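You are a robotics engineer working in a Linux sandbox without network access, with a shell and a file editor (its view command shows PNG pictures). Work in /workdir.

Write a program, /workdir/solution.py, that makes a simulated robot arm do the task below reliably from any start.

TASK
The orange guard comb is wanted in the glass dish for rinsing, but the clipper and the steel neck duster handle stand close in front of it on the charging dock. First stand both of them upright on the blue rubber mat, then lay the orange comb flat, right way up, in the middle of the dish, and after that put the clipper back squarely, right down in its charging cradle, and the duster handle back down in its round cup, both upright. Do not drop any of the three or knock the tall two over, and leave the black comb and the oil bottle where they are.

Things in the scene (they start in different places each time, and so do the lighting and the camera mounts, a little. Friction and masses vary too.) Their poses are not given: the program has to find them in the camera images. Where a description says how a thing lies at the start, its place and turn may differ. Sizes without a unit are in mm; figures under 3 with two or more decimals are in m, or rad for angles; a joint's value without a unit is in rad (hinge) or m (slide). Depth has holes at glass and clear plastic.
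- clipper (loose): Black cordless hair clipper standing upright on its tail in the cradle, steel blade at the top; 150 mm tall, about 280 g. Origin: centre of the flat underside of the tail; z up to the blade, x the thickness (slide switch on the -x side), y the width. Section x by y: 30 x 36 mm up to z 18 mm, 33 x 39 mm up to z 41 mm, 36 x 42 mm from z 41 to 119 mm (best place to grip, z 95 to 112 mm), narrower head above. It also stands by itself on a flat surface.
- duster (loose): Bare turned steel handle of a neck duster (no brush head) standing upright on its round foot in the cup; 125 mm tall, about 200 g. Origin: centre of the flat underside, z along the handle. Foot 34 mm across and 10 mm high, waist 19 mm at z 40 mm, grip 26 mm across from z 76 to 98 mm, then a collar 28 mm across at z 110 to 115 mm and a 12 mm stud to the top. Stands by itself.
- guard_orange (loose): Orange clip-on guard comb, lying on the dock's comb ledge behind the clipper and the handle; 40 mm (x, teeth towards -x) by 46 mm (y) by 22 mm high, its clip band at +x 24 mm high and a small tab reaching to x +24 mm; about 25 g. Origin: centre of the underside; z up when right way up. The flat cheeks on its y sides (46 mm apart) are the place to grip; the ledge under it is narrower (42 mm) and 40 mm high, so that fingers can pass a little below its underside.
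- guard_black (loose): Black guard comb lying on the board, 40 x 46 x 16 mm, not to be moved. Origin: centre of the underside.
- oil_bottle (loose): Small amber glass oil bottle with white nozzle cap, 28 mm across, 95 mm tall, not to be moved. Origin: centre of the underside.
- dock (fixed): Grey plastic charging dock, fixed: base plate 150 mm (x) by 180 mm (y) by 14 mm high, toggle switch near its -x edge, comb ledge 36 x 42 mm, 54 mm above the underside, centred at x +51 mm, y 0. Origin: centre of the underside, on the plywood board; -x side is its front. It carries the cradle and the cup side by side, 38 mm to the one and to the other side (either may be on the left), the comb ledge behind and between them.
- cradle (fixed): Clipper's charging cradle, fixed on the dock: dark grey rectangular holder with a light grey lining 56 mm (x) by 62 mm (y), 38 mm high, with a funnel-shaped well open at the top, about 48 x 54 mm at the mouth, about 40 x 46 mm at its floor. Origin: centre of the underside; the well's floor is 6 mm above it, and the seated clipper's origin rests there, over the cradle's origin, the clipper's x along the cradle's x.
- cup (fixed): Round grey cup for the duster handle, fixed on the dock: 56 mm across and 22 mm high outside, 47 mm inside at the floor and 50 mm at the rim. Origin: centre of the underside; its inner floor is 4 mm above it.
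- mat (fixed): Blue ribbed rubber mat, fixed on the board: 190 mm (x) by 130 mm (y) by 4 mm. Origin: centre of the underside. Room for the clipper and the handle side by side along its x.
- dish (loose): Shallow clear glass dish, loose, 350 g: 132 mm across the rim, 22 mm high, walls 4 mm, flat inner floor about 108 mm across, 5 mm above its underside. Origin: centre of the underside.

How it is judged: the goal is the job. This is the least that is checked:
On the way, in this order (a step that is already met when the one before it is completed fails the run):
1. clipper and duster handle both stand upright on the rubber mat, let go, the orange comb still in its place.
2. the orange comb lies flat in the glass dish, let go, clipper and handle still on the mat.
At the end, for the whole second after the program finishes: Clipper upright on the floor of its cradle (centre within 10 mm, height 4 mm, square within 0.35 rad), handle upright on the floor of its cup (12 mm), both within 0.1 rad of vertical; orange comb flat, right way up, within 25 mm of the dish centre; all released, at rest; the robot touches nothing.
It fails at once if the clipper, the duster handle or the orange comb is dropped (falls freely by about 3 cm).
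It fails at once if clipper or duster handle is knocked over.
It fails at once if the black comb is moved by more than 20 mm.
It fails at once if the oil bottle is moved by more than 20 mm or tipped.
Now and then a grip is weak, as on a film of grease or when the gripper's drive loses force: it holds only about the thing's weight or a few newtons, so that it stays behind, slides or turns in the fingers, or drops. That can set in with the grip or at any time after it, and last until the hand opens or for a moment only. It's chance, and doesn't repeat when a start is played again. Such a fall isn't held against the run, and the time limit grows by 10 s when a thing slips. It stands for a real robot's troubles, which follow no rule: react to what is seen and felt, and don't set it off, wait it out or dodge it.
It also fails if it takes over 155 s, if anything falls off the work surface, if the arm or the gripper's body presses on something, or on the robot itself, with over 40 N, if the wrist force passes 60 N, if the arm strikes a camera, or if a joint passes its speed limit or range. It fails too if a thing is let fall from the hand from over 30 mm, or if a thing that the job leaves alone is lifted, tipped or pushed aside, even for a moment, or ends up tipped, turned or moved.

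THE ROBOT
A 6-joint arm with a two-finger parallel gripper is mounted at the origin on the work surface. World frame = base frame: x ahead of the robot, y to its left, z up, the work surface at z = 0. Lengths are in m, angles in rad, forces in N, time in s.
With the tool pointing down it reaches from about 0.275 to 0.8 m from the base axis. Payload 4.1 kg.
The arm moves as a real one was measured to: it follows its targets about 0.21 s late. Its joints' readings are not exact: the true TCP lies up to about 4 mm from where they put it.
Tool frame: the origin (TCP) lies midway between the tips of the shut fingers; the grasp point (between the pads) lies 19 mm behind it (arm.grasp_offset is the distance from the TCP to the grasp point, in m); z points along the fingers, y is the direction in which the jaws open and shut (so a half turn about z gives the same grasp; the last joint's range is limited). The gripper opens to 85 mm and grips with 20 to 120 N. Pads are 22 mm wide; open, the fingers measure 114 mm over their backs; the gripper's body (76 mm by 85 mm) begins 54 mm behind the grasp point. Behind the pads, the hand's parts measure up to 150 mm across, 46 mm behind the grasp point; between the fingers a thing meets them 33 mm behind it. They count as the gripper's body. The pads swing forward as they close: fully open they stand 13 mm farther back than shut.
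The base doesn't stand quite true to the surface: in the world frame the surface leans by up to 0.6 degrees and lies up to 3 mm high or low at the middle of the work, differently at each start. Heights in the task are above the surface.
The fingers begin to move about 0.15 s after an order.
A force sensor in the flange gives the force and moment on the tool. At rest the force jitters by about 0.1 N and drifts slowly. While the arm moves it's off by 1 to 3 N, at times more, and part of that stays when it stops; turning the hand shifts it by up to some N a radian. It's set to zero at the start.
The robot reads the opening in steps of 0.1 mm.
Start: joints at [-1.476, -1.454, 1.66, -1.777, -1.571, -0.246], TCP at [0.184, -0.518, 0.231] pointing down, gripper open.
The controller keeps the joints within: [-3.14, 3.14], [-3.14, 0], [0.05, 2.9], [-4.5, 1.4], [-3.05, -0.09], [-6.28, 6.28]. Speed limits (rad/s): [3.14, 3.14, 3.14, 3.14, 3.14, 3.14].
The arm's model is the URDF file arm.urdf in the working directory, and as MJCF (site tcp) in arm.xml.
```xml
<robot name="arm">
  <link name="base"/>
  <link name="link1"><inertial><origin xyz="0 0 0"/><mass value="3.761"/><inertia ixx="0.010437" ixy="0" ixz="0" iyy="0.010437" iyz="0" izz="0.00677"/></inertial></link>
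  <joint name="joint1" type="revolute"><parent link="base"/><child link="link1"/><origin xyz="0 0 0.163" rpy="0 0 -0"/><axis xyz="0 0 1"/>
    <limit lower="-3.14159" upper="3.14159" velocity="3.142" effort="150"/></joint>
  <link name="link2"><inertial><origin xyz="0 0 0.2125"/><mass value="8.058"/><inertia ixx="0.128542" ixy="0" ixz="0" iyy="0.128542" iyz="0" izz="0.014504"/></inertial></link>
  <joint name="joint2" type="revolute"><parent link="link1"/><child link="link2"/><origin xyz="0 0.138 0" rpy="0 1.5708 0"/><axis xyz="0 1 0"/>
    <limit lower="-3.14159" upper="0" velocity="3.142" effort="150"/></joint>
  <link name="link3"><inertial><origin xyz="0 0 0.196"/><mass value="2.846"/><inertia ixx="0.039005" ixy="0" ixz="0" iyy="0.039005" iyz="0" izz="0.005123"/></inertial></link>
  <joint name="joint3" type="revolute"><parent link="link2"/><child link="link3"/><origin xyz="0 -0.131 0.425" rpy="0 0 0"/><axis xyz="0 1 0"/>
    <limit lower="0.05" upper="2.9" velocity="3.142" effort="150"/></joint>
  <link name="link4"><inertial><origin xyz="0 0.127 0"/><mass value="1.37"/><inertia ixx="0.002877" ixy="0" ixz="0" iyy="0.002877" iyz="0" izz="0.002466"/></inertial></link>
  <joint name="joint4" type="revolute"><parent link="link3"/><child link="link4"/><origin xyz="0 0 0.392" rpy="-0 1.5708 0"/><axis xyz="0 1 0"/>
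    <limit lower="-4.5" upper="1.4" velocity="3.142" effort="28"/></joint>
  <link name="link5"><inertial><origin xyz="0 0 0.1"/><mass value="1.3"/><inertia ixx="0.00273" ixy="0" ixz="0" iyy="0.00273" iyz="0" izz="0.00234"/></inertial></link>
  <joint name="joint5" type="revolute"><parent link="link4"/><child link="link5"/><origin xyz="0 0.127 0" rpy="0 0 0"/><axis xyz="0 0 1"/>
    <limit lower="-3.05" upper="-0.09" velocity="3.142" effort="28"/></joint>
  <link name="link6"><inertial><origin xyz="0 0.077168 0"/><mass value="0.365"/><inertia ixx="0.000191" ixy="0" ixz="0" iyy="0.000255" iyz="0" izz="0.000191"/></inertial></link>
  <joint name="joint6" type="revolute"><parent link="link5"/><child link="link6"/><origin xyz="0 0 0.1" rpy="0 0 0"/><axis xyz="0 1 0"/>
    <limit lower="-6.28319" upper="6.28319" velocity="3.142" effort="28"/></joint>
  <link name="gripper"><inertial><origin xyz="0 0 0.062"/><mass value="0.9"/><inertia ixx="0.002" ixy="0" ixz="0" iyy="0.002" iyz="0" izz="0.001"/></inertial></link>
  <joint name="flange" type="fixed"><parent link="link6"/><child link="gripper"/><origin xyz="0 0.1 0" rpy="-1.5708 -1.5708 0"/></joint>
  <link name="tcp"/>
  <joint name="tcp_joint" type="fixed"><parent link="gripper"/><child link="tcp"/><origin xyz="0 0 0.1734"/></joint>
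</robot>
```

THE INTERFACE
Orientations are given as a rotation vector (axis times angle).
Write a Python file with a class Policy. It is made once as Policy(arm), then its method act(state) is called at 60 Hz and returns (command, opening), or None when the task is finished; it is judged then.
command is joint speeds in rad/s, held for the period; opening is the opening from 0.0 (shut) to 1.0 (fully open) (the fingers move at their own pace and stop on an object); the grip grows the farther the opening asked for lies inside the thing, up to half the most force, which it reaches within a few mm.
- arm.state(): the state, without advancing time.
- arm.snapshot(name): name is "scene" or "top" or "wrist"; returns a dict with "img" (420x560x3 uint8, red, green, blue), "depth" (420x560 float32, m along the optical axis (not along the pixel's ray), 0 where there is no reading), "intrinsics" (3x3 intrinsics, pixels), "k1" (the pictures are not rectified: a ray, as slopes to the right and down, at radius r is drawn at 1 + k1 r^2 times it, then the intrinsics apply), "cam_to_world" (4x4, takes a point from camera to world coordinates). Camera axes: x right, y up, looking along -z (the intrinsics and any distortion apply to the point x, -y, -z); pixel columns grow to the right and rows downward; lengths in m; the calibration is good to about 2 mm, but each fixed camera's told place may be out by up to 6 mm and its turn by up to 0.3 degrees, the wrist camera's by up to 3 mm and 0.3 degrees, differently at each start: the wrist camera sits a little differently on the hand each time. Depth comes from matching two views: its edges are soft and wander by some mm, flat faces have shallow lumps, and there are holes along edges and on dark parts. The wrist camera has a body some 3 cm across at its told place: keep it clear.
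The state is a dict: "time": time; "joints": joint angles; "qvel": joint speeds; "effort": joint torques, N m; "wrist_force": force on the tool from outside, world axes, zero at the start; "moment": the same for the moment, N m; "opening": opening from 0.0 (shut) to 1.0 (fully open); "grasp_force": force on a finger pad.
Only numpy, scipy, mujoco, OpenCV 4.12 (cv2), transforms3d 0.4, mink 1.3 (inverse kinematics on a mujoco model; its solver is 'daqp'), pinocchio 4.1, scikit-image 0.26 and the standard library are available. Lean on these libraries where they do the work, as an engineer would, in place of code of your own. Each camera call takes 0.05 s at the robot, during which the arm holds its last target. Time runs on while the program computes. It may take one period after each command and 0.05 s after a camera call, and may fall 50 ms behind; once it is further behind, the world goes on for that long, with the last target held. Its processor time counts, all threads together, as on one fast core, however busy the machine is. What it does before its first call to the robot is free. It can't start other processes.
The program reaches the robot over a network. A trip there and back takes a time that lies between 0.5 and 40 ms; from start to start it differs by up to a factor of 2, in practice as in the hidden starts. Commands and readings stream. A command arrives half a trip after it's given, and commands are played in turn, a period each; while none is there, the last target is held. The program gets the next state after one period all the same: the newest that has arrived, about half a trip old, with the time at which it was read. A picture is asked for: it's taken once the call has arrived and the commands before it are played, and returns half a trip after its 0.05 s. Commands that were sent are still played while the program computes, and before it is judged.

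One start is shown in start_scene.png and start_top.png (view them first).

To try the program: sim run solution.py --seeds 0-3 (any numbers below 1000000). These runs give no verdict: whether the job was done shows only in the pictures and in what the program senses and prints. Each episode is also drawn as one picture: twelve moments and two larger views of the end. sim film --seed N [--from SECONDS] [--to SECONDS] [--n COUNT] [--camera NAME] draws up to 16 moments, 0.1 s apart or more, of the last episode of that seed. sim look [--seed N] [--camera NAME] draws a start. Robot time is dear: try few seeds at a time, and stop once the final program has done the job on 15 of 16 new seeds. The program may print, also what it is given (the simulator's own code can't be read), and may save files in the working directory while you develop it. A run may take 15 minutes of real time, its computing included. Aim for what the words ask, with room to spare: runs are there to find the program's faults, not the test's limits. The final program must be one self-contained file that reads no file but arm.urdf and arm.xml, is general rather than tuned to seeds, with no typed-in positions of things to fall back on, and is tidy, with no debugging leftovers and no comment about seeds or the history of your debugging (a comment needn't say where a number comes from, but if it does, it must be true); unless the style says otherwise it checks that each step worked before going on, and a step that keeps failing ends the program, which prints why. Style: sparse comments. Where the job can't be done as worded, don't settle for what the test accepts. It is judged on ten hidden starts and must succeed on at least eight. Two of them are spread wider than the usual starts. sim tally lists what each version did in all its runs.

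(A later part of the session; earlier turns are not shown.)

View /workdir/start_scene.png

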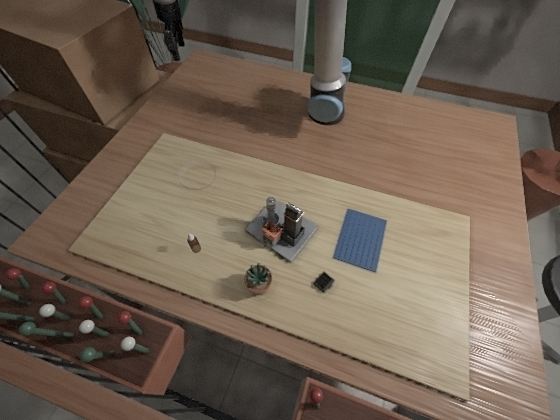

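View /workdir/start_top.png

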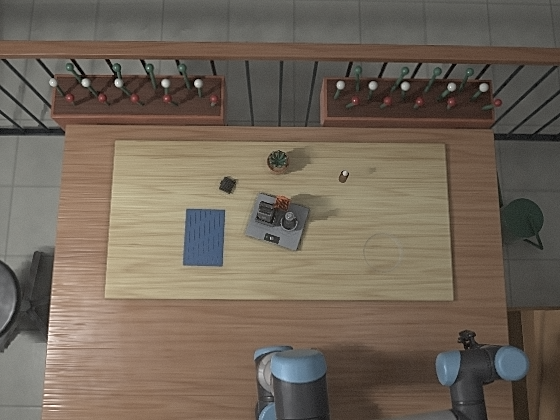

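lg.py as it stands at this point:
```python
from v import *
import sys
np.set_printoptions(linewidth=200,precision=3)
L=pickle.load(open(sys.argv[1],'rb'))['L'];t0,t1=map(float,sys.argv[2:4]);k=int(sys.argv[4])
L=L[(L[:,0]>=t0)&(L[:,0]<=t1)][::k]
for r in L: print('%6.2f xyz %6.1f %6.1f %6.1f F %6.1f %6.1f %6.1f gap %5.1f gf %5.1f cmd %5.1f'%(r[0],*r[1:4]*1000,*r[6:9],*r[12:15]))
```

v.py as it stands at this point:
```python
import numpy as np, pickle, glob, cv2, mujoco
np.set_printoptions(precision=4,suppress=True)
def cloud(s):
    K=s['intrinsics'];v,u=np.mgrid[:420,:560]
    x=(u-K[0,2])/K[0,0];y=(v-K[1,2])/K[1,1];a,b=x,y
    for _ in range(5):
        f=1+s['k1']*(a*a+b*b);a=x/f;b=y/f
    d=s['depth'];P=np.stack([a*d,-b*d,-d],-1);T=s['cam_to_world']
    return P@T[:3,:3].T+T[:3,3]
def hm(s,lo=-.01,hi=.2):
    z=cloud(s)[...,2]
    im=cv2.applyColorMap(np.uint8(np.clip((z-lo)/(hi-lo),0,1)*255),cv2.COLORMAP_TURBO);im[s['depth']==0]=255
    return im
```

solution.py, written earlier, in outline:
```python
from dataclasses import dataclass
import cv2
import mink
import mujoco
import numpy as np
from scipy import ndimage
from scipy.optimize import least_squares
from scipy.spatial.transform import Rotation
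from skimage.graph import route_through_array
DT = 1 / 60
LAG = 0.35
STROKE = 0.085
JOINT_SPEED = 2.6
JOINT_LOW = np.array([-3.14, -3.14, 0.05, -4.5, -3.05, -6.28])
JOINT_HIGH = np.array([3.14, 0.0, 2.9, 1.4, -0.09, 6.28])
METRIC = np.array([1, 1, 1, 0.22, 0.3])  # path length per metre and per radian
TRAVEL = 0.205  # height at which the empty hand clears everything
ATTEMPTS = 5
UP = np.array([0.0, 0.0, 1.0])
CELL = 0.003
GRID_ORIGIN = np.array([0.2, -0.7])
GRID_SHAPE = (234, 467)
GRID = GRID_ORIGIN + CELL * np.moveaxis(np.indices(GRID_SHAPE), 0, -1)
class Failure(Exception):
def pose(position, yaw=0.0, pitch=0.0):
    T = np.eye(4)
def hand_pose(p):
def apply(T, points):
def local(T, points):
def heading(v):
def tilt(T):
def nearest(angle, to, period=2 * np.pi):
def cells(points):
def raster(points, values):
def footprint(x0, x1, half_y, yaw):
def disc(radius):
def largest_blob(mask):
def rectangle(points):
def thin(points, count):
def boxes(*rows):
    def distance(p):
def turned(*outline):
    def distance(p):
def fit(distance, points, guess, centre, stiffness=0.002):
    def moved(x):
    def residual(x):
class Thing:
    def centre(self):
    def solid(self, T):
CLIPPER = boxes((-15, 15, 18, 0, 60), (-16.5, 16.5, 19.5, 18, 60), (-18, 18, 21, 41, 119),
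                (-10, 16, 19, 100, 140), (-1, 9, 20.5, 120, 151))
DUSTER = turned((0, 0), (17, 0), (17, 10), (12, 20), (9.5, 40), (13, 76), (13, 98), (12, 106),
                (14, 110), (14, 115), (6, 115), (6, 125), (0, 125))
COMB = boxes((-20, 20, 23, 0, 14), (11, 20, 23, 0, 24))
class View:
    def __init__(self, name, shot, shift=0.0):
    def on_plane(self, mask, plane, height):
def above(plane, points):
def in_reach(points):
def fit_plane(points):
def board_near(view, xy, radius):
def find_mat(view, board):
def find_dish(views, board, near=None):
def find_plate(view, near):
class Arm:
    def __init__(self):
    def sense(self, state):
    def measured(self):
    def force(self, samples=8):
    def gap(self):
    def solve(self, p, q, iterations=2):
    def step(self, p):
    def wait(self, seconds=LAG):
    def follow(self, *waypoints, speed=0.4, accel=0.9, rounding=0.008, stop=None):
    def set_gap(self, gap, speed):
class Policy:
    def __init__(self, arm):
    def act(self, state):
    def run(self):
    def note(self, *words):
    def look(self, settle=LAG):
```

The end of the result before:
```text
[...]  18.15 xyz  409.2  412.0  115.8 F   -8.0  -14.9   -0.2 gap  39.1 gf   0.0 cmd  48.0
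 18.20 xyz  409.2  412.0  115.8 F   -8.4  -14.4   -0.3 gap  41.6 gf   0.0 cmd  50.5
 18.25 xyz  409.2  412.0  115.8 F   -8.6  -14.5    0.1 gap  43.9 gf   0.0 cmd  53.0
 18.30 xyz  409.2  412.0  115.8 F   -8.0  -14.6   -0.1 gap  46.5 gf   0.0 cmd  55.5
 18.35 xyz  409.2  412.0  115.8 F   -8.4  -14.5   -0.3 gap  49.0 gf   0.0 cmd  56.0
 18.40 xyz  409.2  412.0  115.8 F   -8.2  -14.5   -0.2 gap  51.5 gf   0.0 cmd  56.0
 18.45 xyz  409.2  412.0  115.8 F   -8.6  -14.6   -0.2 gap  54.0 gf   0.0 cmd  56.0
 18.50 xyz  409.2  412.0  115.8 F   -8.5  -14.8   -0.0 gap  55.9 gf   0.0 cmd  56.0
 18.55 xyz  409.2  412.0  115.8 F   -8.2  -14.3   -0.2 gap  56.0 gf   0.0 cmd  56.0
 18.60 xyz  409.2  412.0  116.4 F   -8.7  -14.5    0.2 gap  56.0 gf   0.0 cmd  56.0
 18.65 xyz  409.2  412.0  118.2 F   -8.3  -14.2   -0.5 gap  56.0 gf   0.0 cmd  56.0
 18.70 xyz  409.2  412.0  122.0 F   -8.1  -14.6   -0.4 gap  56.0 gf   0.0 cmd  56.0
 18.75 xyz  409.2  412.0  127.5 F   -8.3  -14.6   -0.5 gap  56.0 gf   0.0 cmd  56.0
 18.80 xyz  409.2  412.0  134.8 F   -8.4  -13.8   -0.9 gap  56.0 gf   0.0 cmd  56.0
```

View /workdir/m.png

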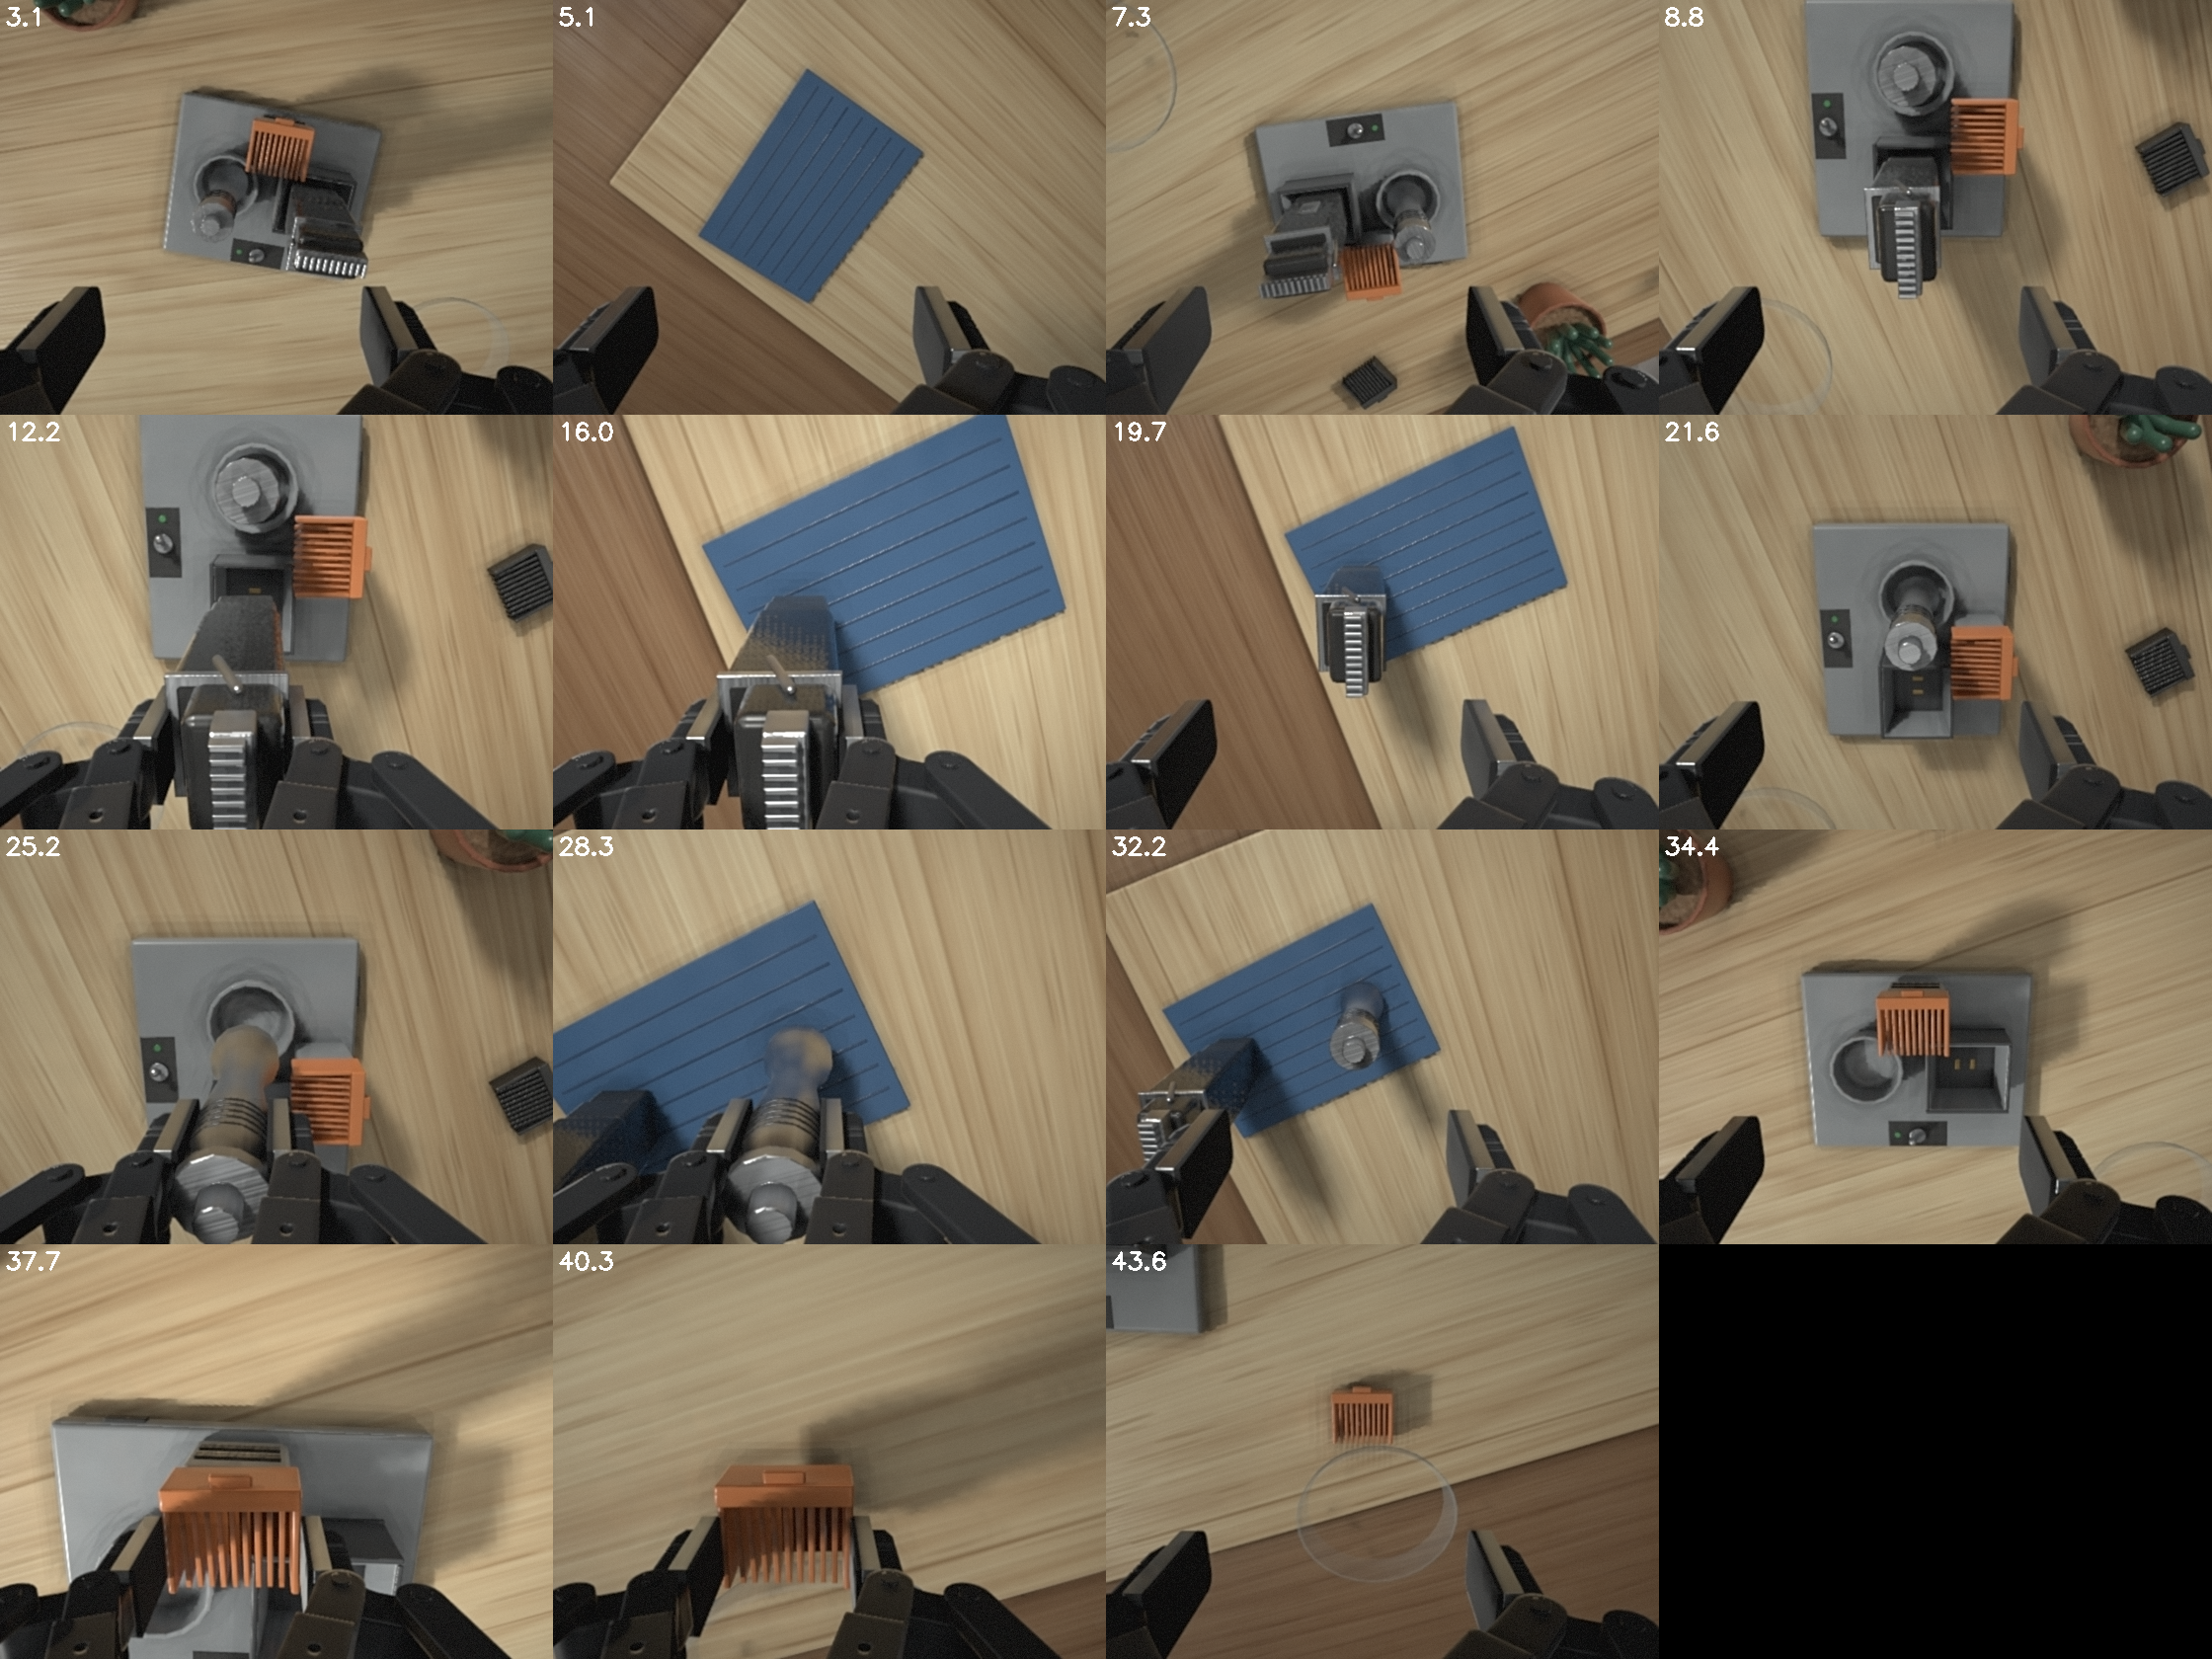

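```bash
cd /workdir; python lg.py d/r_1799215721.16.pk 36.6 39 4; python lg.py d/r_1799215721.16.pk 58.5 59.5 3; python - <<'E'
from v import *
import sys
sys.path.insert(0,'.')
import solution as S
ims=[]
for f,ts in(('d/r_1799215709.63.pk',(34.4,37.7,43.6)),('d/r_1799215721.16.pk',(33.4,36.7,42.5))):
  d=pickle.load(open(f,'rb'))
  for t in ts:
    n,_,s,st=min(d['shots'],key=lambda s:abs(s[1]-t))
    v=S.View(n,s);p=v.points[v.firm&v.orange];c=np.median(v.points[v.firm&v.orange&(v.points[...,2]>0.02)],0)
    p=p[np.linalg.norm(p-c,axis=1)<.05]
    x=s['cam_to_world'][:3,1];T=S.pose([*c[:2],np.percentile(p[:,2],95)-.0235],S.heading(x));q=S.local(T,p)*1000
    I=np.full((700,350,3),255,np.uint8);I[::50]=200;I[:,25::50]=200
    for (a,b,o) in((0,1,150),(0,2,450),(1,2,650)): I[np.int32(o-q[:,b]*5).clip(0,699),np.int32(175+q[:,a]*5).clip(0,349)]=0
    ims.append(I)
cv2.imwrite('m.png',np.hstack(ims))
E
```

View /workdir/m.png

```text
 36.60 xyz  530.6  131.5   76.6 F    0.8    8.3   -0.3 gap  44.6 gf  60.6 cmd   0.0
 36.67 xyz  530.6  131.5   76.6 F    1.1    8.5   -0.1 gap  44.6 gf  60.6 cmd   0.0
 36.73 xyz  530.6  131.8   76.6 F    1.0    8.5   -0.4 gap  44.6 gf  60.6 cmd   0.0
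 36.87 xyz  530.6  133.6   76.6 F    1.4    8.3   -0.3 gap  44.6 gf  60.6 cmd   0.0
 36.93 xyz  530.4  138.2   76.6 F    1.0    8.5   -0.3 gap  44.6 gf  60.6 cmd   0.0
 37.00 xyz  530.3  145.6   76.6 F    0.9    7.6   -0.2 gap  44.6 gf  60.6 cmd   0.0
 37.07 xyz  530.1  155.6   76.6 F    0.8    7.9   -0.3 gap  44.6 gf  60.6 cmd   0.0
 37.13 xyz  530.0  168.2   76.6 F    0.9    7.6   -0.9 gap  44.6 gf  60.6 cmd   0.0
 37.20 xyz  530.0  183.5   76.5 F    1.5    8.1   -0.6 gap  44.6 gf  60.6 cmd   0.0
 37.27 xyz  530.0  198.2   76.5 F    0.2    8.1    0.8 gap  44.6 gf  60.6 cmd   0.0
 37.33 xyz  530.0  210.2   75.9 F    0.2    9.2   -0.0 gap  44.6 gf  60.6 cmd   0.0
 37.40 xyz  530.0  219.5   73.7 F    1.8   10.8    1.2 gap  44.6 gf  60.6 cmd   0.0
 37.47 xyz  530.0  228.8   68.6 F    1.3    8.9    0.9 gap  44.6 gf  60.6 cmd   0.0
 37.53 xyz  530.0  239.6   61.1 F    1.7    8.6    0.3 gap  44.6 gf  60.6 cmd   0.0
 37.60 xyz  529.9  250.9   53.3 F    1.8    9.6    1.0 gap  44.6 gf  60.6 cmd   0.0
 37.67 xyz  529.6  260.4   47.6 F    1.2    8.9    0.6 gap  44.6 gf  60.6 cmd   0.0
 37.73 xyz  529.0  269.1   45.0 F    1.3    9.7   -0.7 gap  44.6 gf  60.6 cmd   0.0
 37.80 xyz  527.1  280.0   44.4 F    1.1    9.1    0.2 gap  44.6 gf  60.6 cmd   0.0
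 37.87 xyz  522.7  292.2   44.5 F    1.2    7.3   -0.2 gap  44.6 gf  60.6 cmd   0.0
 37.93 xyz  515.3  304.6   44.6 F    0.2    8.1   -0.1 gap  44.6 gf  60.6 cmd   0.0
 38.00 xyz  504.8  317.3   44.7 F    1.2    8.6   -0.8 gap  44.6 gf  60.6 cmd   0.0
 38.07 xyz  493.4  329.5   44.7 F    0.2    9.1   -1.4 gap  44.6 gf  60.6 cmd   0.0
 38.13 xyz  482.3  340.8   44.8 F    1.5    8.0    0.2 gap  44.6 gf  60.6 cmd   0.0
 38.20 xyz  473.1  350.3   44.8 F    3.0    9.3   -1.7 gap  44.6 gf  60.6 cmd   0.0
 38.27 xyz  465.8  357.9   44.9 F    2.5    9.0   -0.3 gap  44.6 gf  60.6 cmd   0.0
 38.33 xyz  460.3  363.6   44.8 F    1.0    8.5    1.3 gap  44.6 gf  60.6 cmd   0.0
 38.40 xyz  456.8  367.4   44.7 F    0.4    9.4   -0.2 gap  44.6 gf  60.6 cmd   0.0
 38.47 xyz  455.2  369.1   44.7 F    0.2   10.2    0.3 gap  44.5 gf  67.2 cmd   0.0
 38.53 xyz  454.8  369.4   44.7 F    1.6    9.2    0.0 gap  45.5 gf  11.9 cmd   0.0
 38.60 xyz  454.8  369.4   44.7 F    0.9    8.9   -0.6 gap  45.8 gf   2.4 cmd   0.0
 38.67 xyz  454.8  369.4   44.7 F    0.8    9.2    0.1 gap  44.6 gf  44.3 cmd   0.0
 38.73 xyz  454.8  369.4   44.7 F    1.1    8.8    0.2 gap  44.2 gf  67.6 cmd   0.0
 38.80 xyz  454.8  369.4   44.7 F    1.6    8.3    0.4 gap  44.2 gf  67.6 cmd   0.0
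 38.87 xyz  454.8  369.4   44.4 F    1.2    8.7   -0.7 gap  44.2 gf  67.6 cmd   0.0
 39.00 xyz  454.8  369.4   42.9 F    1.4    8.7    0.2 gap  44.2 gf  67.6 cmd   0.0
 58.50 xyz  445.7 -336.5   84.6 F   -0.0    0.3    0.4 gap  37.9 gf   0.0 cmd  27.0
 58.55 xyz  445.7 -336.5   84.6 F   -0.1    0.2    0.1 gap  34.8 gf   0.0 cmd  24.0
 58.60 xyz  445.7 -336.5   84.6 F   -0.3    0.2    0.7 gap  31.8 gf   0.0 cmd  21.0
 58.65 xyz  445.7 -336.5   84.6 F   -0.4   -0.2    0.4 gap  28.9 gf   0.0 cmd   0.0
 58.70 xyz  445.7 -336.5   84.6 F   -0.1    0.2    1.0 gap  25.8 gf   0.9 cmd   0.0
 58.75 xyz  445.7 -336.5   84.6 F   -0.9    0.8    3.8 gap  24.2 gf  58.8 cmd   0.0
 58.80 xyz  445.7 -336.5   84.6 F   -0.5    0.5    3.5 gap  24.2 gf  58.6 cmd   0.0
 58.85 xyz  445.7 -336.5   84.6 F   -0.4    0.3    3.7 gap  24.2 gf  58.6 cmd   0.0
 58.90 xyz  445.7 -336.5   84.6 F   -0.3    0.3    2.9 gap  24.2 gf  58.6 cmd   0.0
 58.95 xyz  445.7 -336.5   84.6 F    0.3    0.4    0.7 gap  25.2 gf  19.2 cmd   0.0
 59.00 xyz  445.7 -336.5   84.6 F   -0.2    0.2    0.6 gap  25.4 gf  11.0 cmd   0.0
 59.05 xyz  445.7 -336.5   84.6 F    0.0    0.0    0.8 gap  25.4 gf  10.3 cmd   0.0
 59.10 xyz  445.7 -336.5   85.4 F   -0.0    0.0    0.8 gap  25.4 gf  10.1 cmd   0.0
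 59.15 xyz  445.7 -336.5   87.1 F    0.1    0.3    0.6 gap  25.4 gf  10.0 cmd   0.0
 59.20 xyz  445.7 -336.5   90.3 F    0.2    0.1   -1.2 gap  25.4 gf   9.8 cmd   0.0
 59.25 xyz  445.7 -336.5   94.6 F   -0.3    0.4   -0.3 gap  25.4 gf   6.0 cmd   0.0
 59.30 xyz  445.7 -336.5   99.7 F   -0.4    0.1   -1.1 gap  25.4 gf   4.8 cmd   0.0
 59.35 xyz  445.7 -336.5  103.8 F    0.3    0.0   -2.9 gap  25.4 gf   6.0 cmd   0.0
 59.40 xyz  445.7 -336.5  106.5 F   -0.2   -0.1   -2.4 gap  25.4 gf   8.9 cmd   0.0
 59.45 xyz  445.7 -336.5  107.9 F   -0.1   -0.3   -2.6 gap  25.3 gf   9.9 cmd   0.0
 59.50 xyz  445.7 -336.5  108.4 F    0.0   -0.2   -2.1 gap  25.3 gf  10.0 cmd   0.0
```

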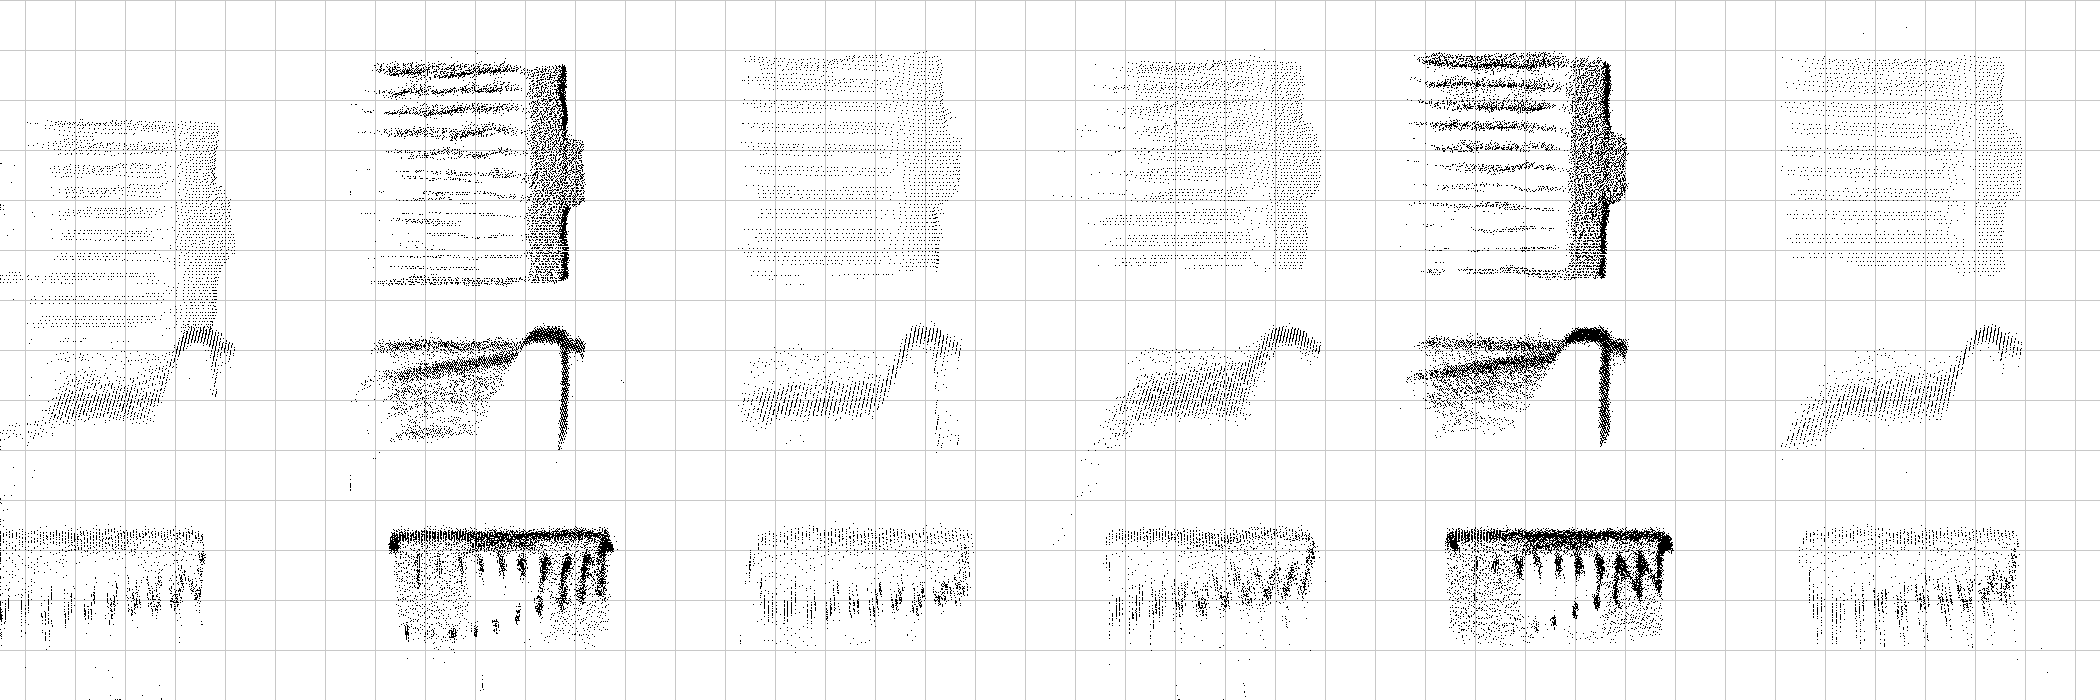

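```bash
cd /workdir; python - <<'E'
from v import *
import solution as S, time
from scipy.spatial.transform import Rotation
solid=S.boxes((11,19,22.5,0,23.5),(18,23,7,19,21))
body=S.boxes((-20,12,22.5,3,16));cheek=S.boxes((-20,12,1.5,0,21))
def COMB(p):
    return np.minimum(np.minimum(abs(solid(p)),body(p).clip(0)),abs(cheek(np.c_[p[:,0],abs(p[:,1])-.0212,p[:,2]])))
for f,ts in(('d/r_1799215709.63.pk',(34.4,37.7,40.3,43.6)),('d/r_1799215721.16.pk',(33.4,36.7,38.9,42.5))):
  d=pickle.load(open(f,'rb'));V=d['vars']
  for t in ts:
    n,_,s,st=min(d['shots'],key=lambda s:abs(s[1]-t))
    A=S.Arm();A.state=st;H=A.measured()
    v=S.View(n,s,H[:3,:3]@V['camera_shift'])
    if t==ts[0]:
        for nm,z in(('cradle',.032),('cup',.018)):
            q=S.local(V[nm],v.points[~v.hole]);m=(abs(q[:,2]-z+.003)<.003)&(abs(q[:,1])<.035)&(abs(q[:,0])<.035)&~v.orange[~v.hole]
            q=q[m];print(nm,[np.percentile(q[abs(q[:,1-k])<.008,k],[10,25,75,90]) for k in(0,1)])
    p=v.points[v.firm&v.orange];p=p[S.above(V['board'],p)>V['fixtures'][S.cells(p)].clip(0,.054)+.003];c=np.median(p,0)
    p=p[np.linalg.norm(p-c,axis=1)<.04]
    top=np.percentile(p[:,2],95);c,y,sz=S.rectangle(p[p[:,2]>top-.016])
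    T=S.pose([*c,top-.0235],S.heading(H[:,0]))
    t0=time.time();T2,sh=S.fit(COMB,p,T,S.UP*.012);print(t,sz,sh,S.local(T,T2[:3,3]),Rotation.from_matrix(T[:3,:3].T@T2[:3,:3]).as_rotvec(),S.local(V['dock'],T2[:3,3]),S.local(H,T2[:3,3]),time.time()-t0)
E
```

```text
cradle [array([-0.0265, -0.025 ,  0.0271,  0.0278]), array([-0.0298, -0.0285,  0.0269,  0.0283])]
cup [array([-0.0267, -0.0248,  0.0261,  0.0268]), array([-0.0262, -0.0253,  0.026 ,  0.0273])]
34.4 [0.0449 0.0406] 0.9936034115138592 [-0.0025 -0.0004 -0.0007] [ 0.019  -0.0094 -0.0042] [ 0.0505 -0.0022  0.0544] [0.0002 0.0032 0.1504] 0.12921977043151855
37.7 [0.0473 0.0459] 0.9952038369304557 [-0.001   0.0004  0.0006] [0.0067 0.0525 0.0104] [ 0.0504 -0.0015  0.056 ] [0.0028 0.0002 0.0097] 0.08065223693847656
40.3 [0.0451 0.0448] 0.9902439024390244 [-0.0025  0.0008  0.0015] [ 0.0045  0.1188 -0.0068] [-0.1336 -0.2095  0.0215] [ 0.002  -0.      0.0119] 0.09991145133972168
43.6 [0.0453 0.0448] 0.9975062344139651 [-0.0028  0.0009  0.002 ] [ 0.0142  0.1507 -0.0228] [-0.1352 -0.2102  0.0021] [0.0011 0.0003 0.2013] 0.08368372917175293
cradle [array([-0.0261, -0.0243,  0.027 ,  0.0279]), array([-0.0299, -0.0287,  0.0276,  0.029 ])]
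cup [array([-0.0267, -0.0249,  0.0257,  0.027 ]), array([-0.0245, -0.0234,  0.0251,  0.0267])]
33.4 [0.0443 0.0425] 0.9913232104121475 [-0.0019 -0.0005  0.0003] [0.0014 0.0357 0.0535] [0.0502 0.0007 0.0548] [-0.0002 -0.0019  0.1501] 0.11567091941833496
36.7 [0.0456 0.0444] 0.9951807228915662 [-0.0029  0.0012  0.0017] [ 0.0108  0.1162 -0.0293] [0.0498 0.0007 0.0674] [ 0.0021 -0.001  -0.0015] 0.08501744270324707
38.9 [0.0476 0.0457] 0.9975961538461539 [-0.0032  0.0016  0.0036] [0.0152 0.2314 0.0022] [0.0496 0.25   0.0328] [ 0.0002 -0.0015  0.0016] 0.12458682060241699
42.5 [0.0442 0.0439] 0.9976851851851852 [-0.0015  0.0014 -0.    ] [0.0072 0.0148 0.0066] [0.0505 0.25   0.006 ] [ 0.0012 -0.0005  0.1984] 0.07016658782958984
```

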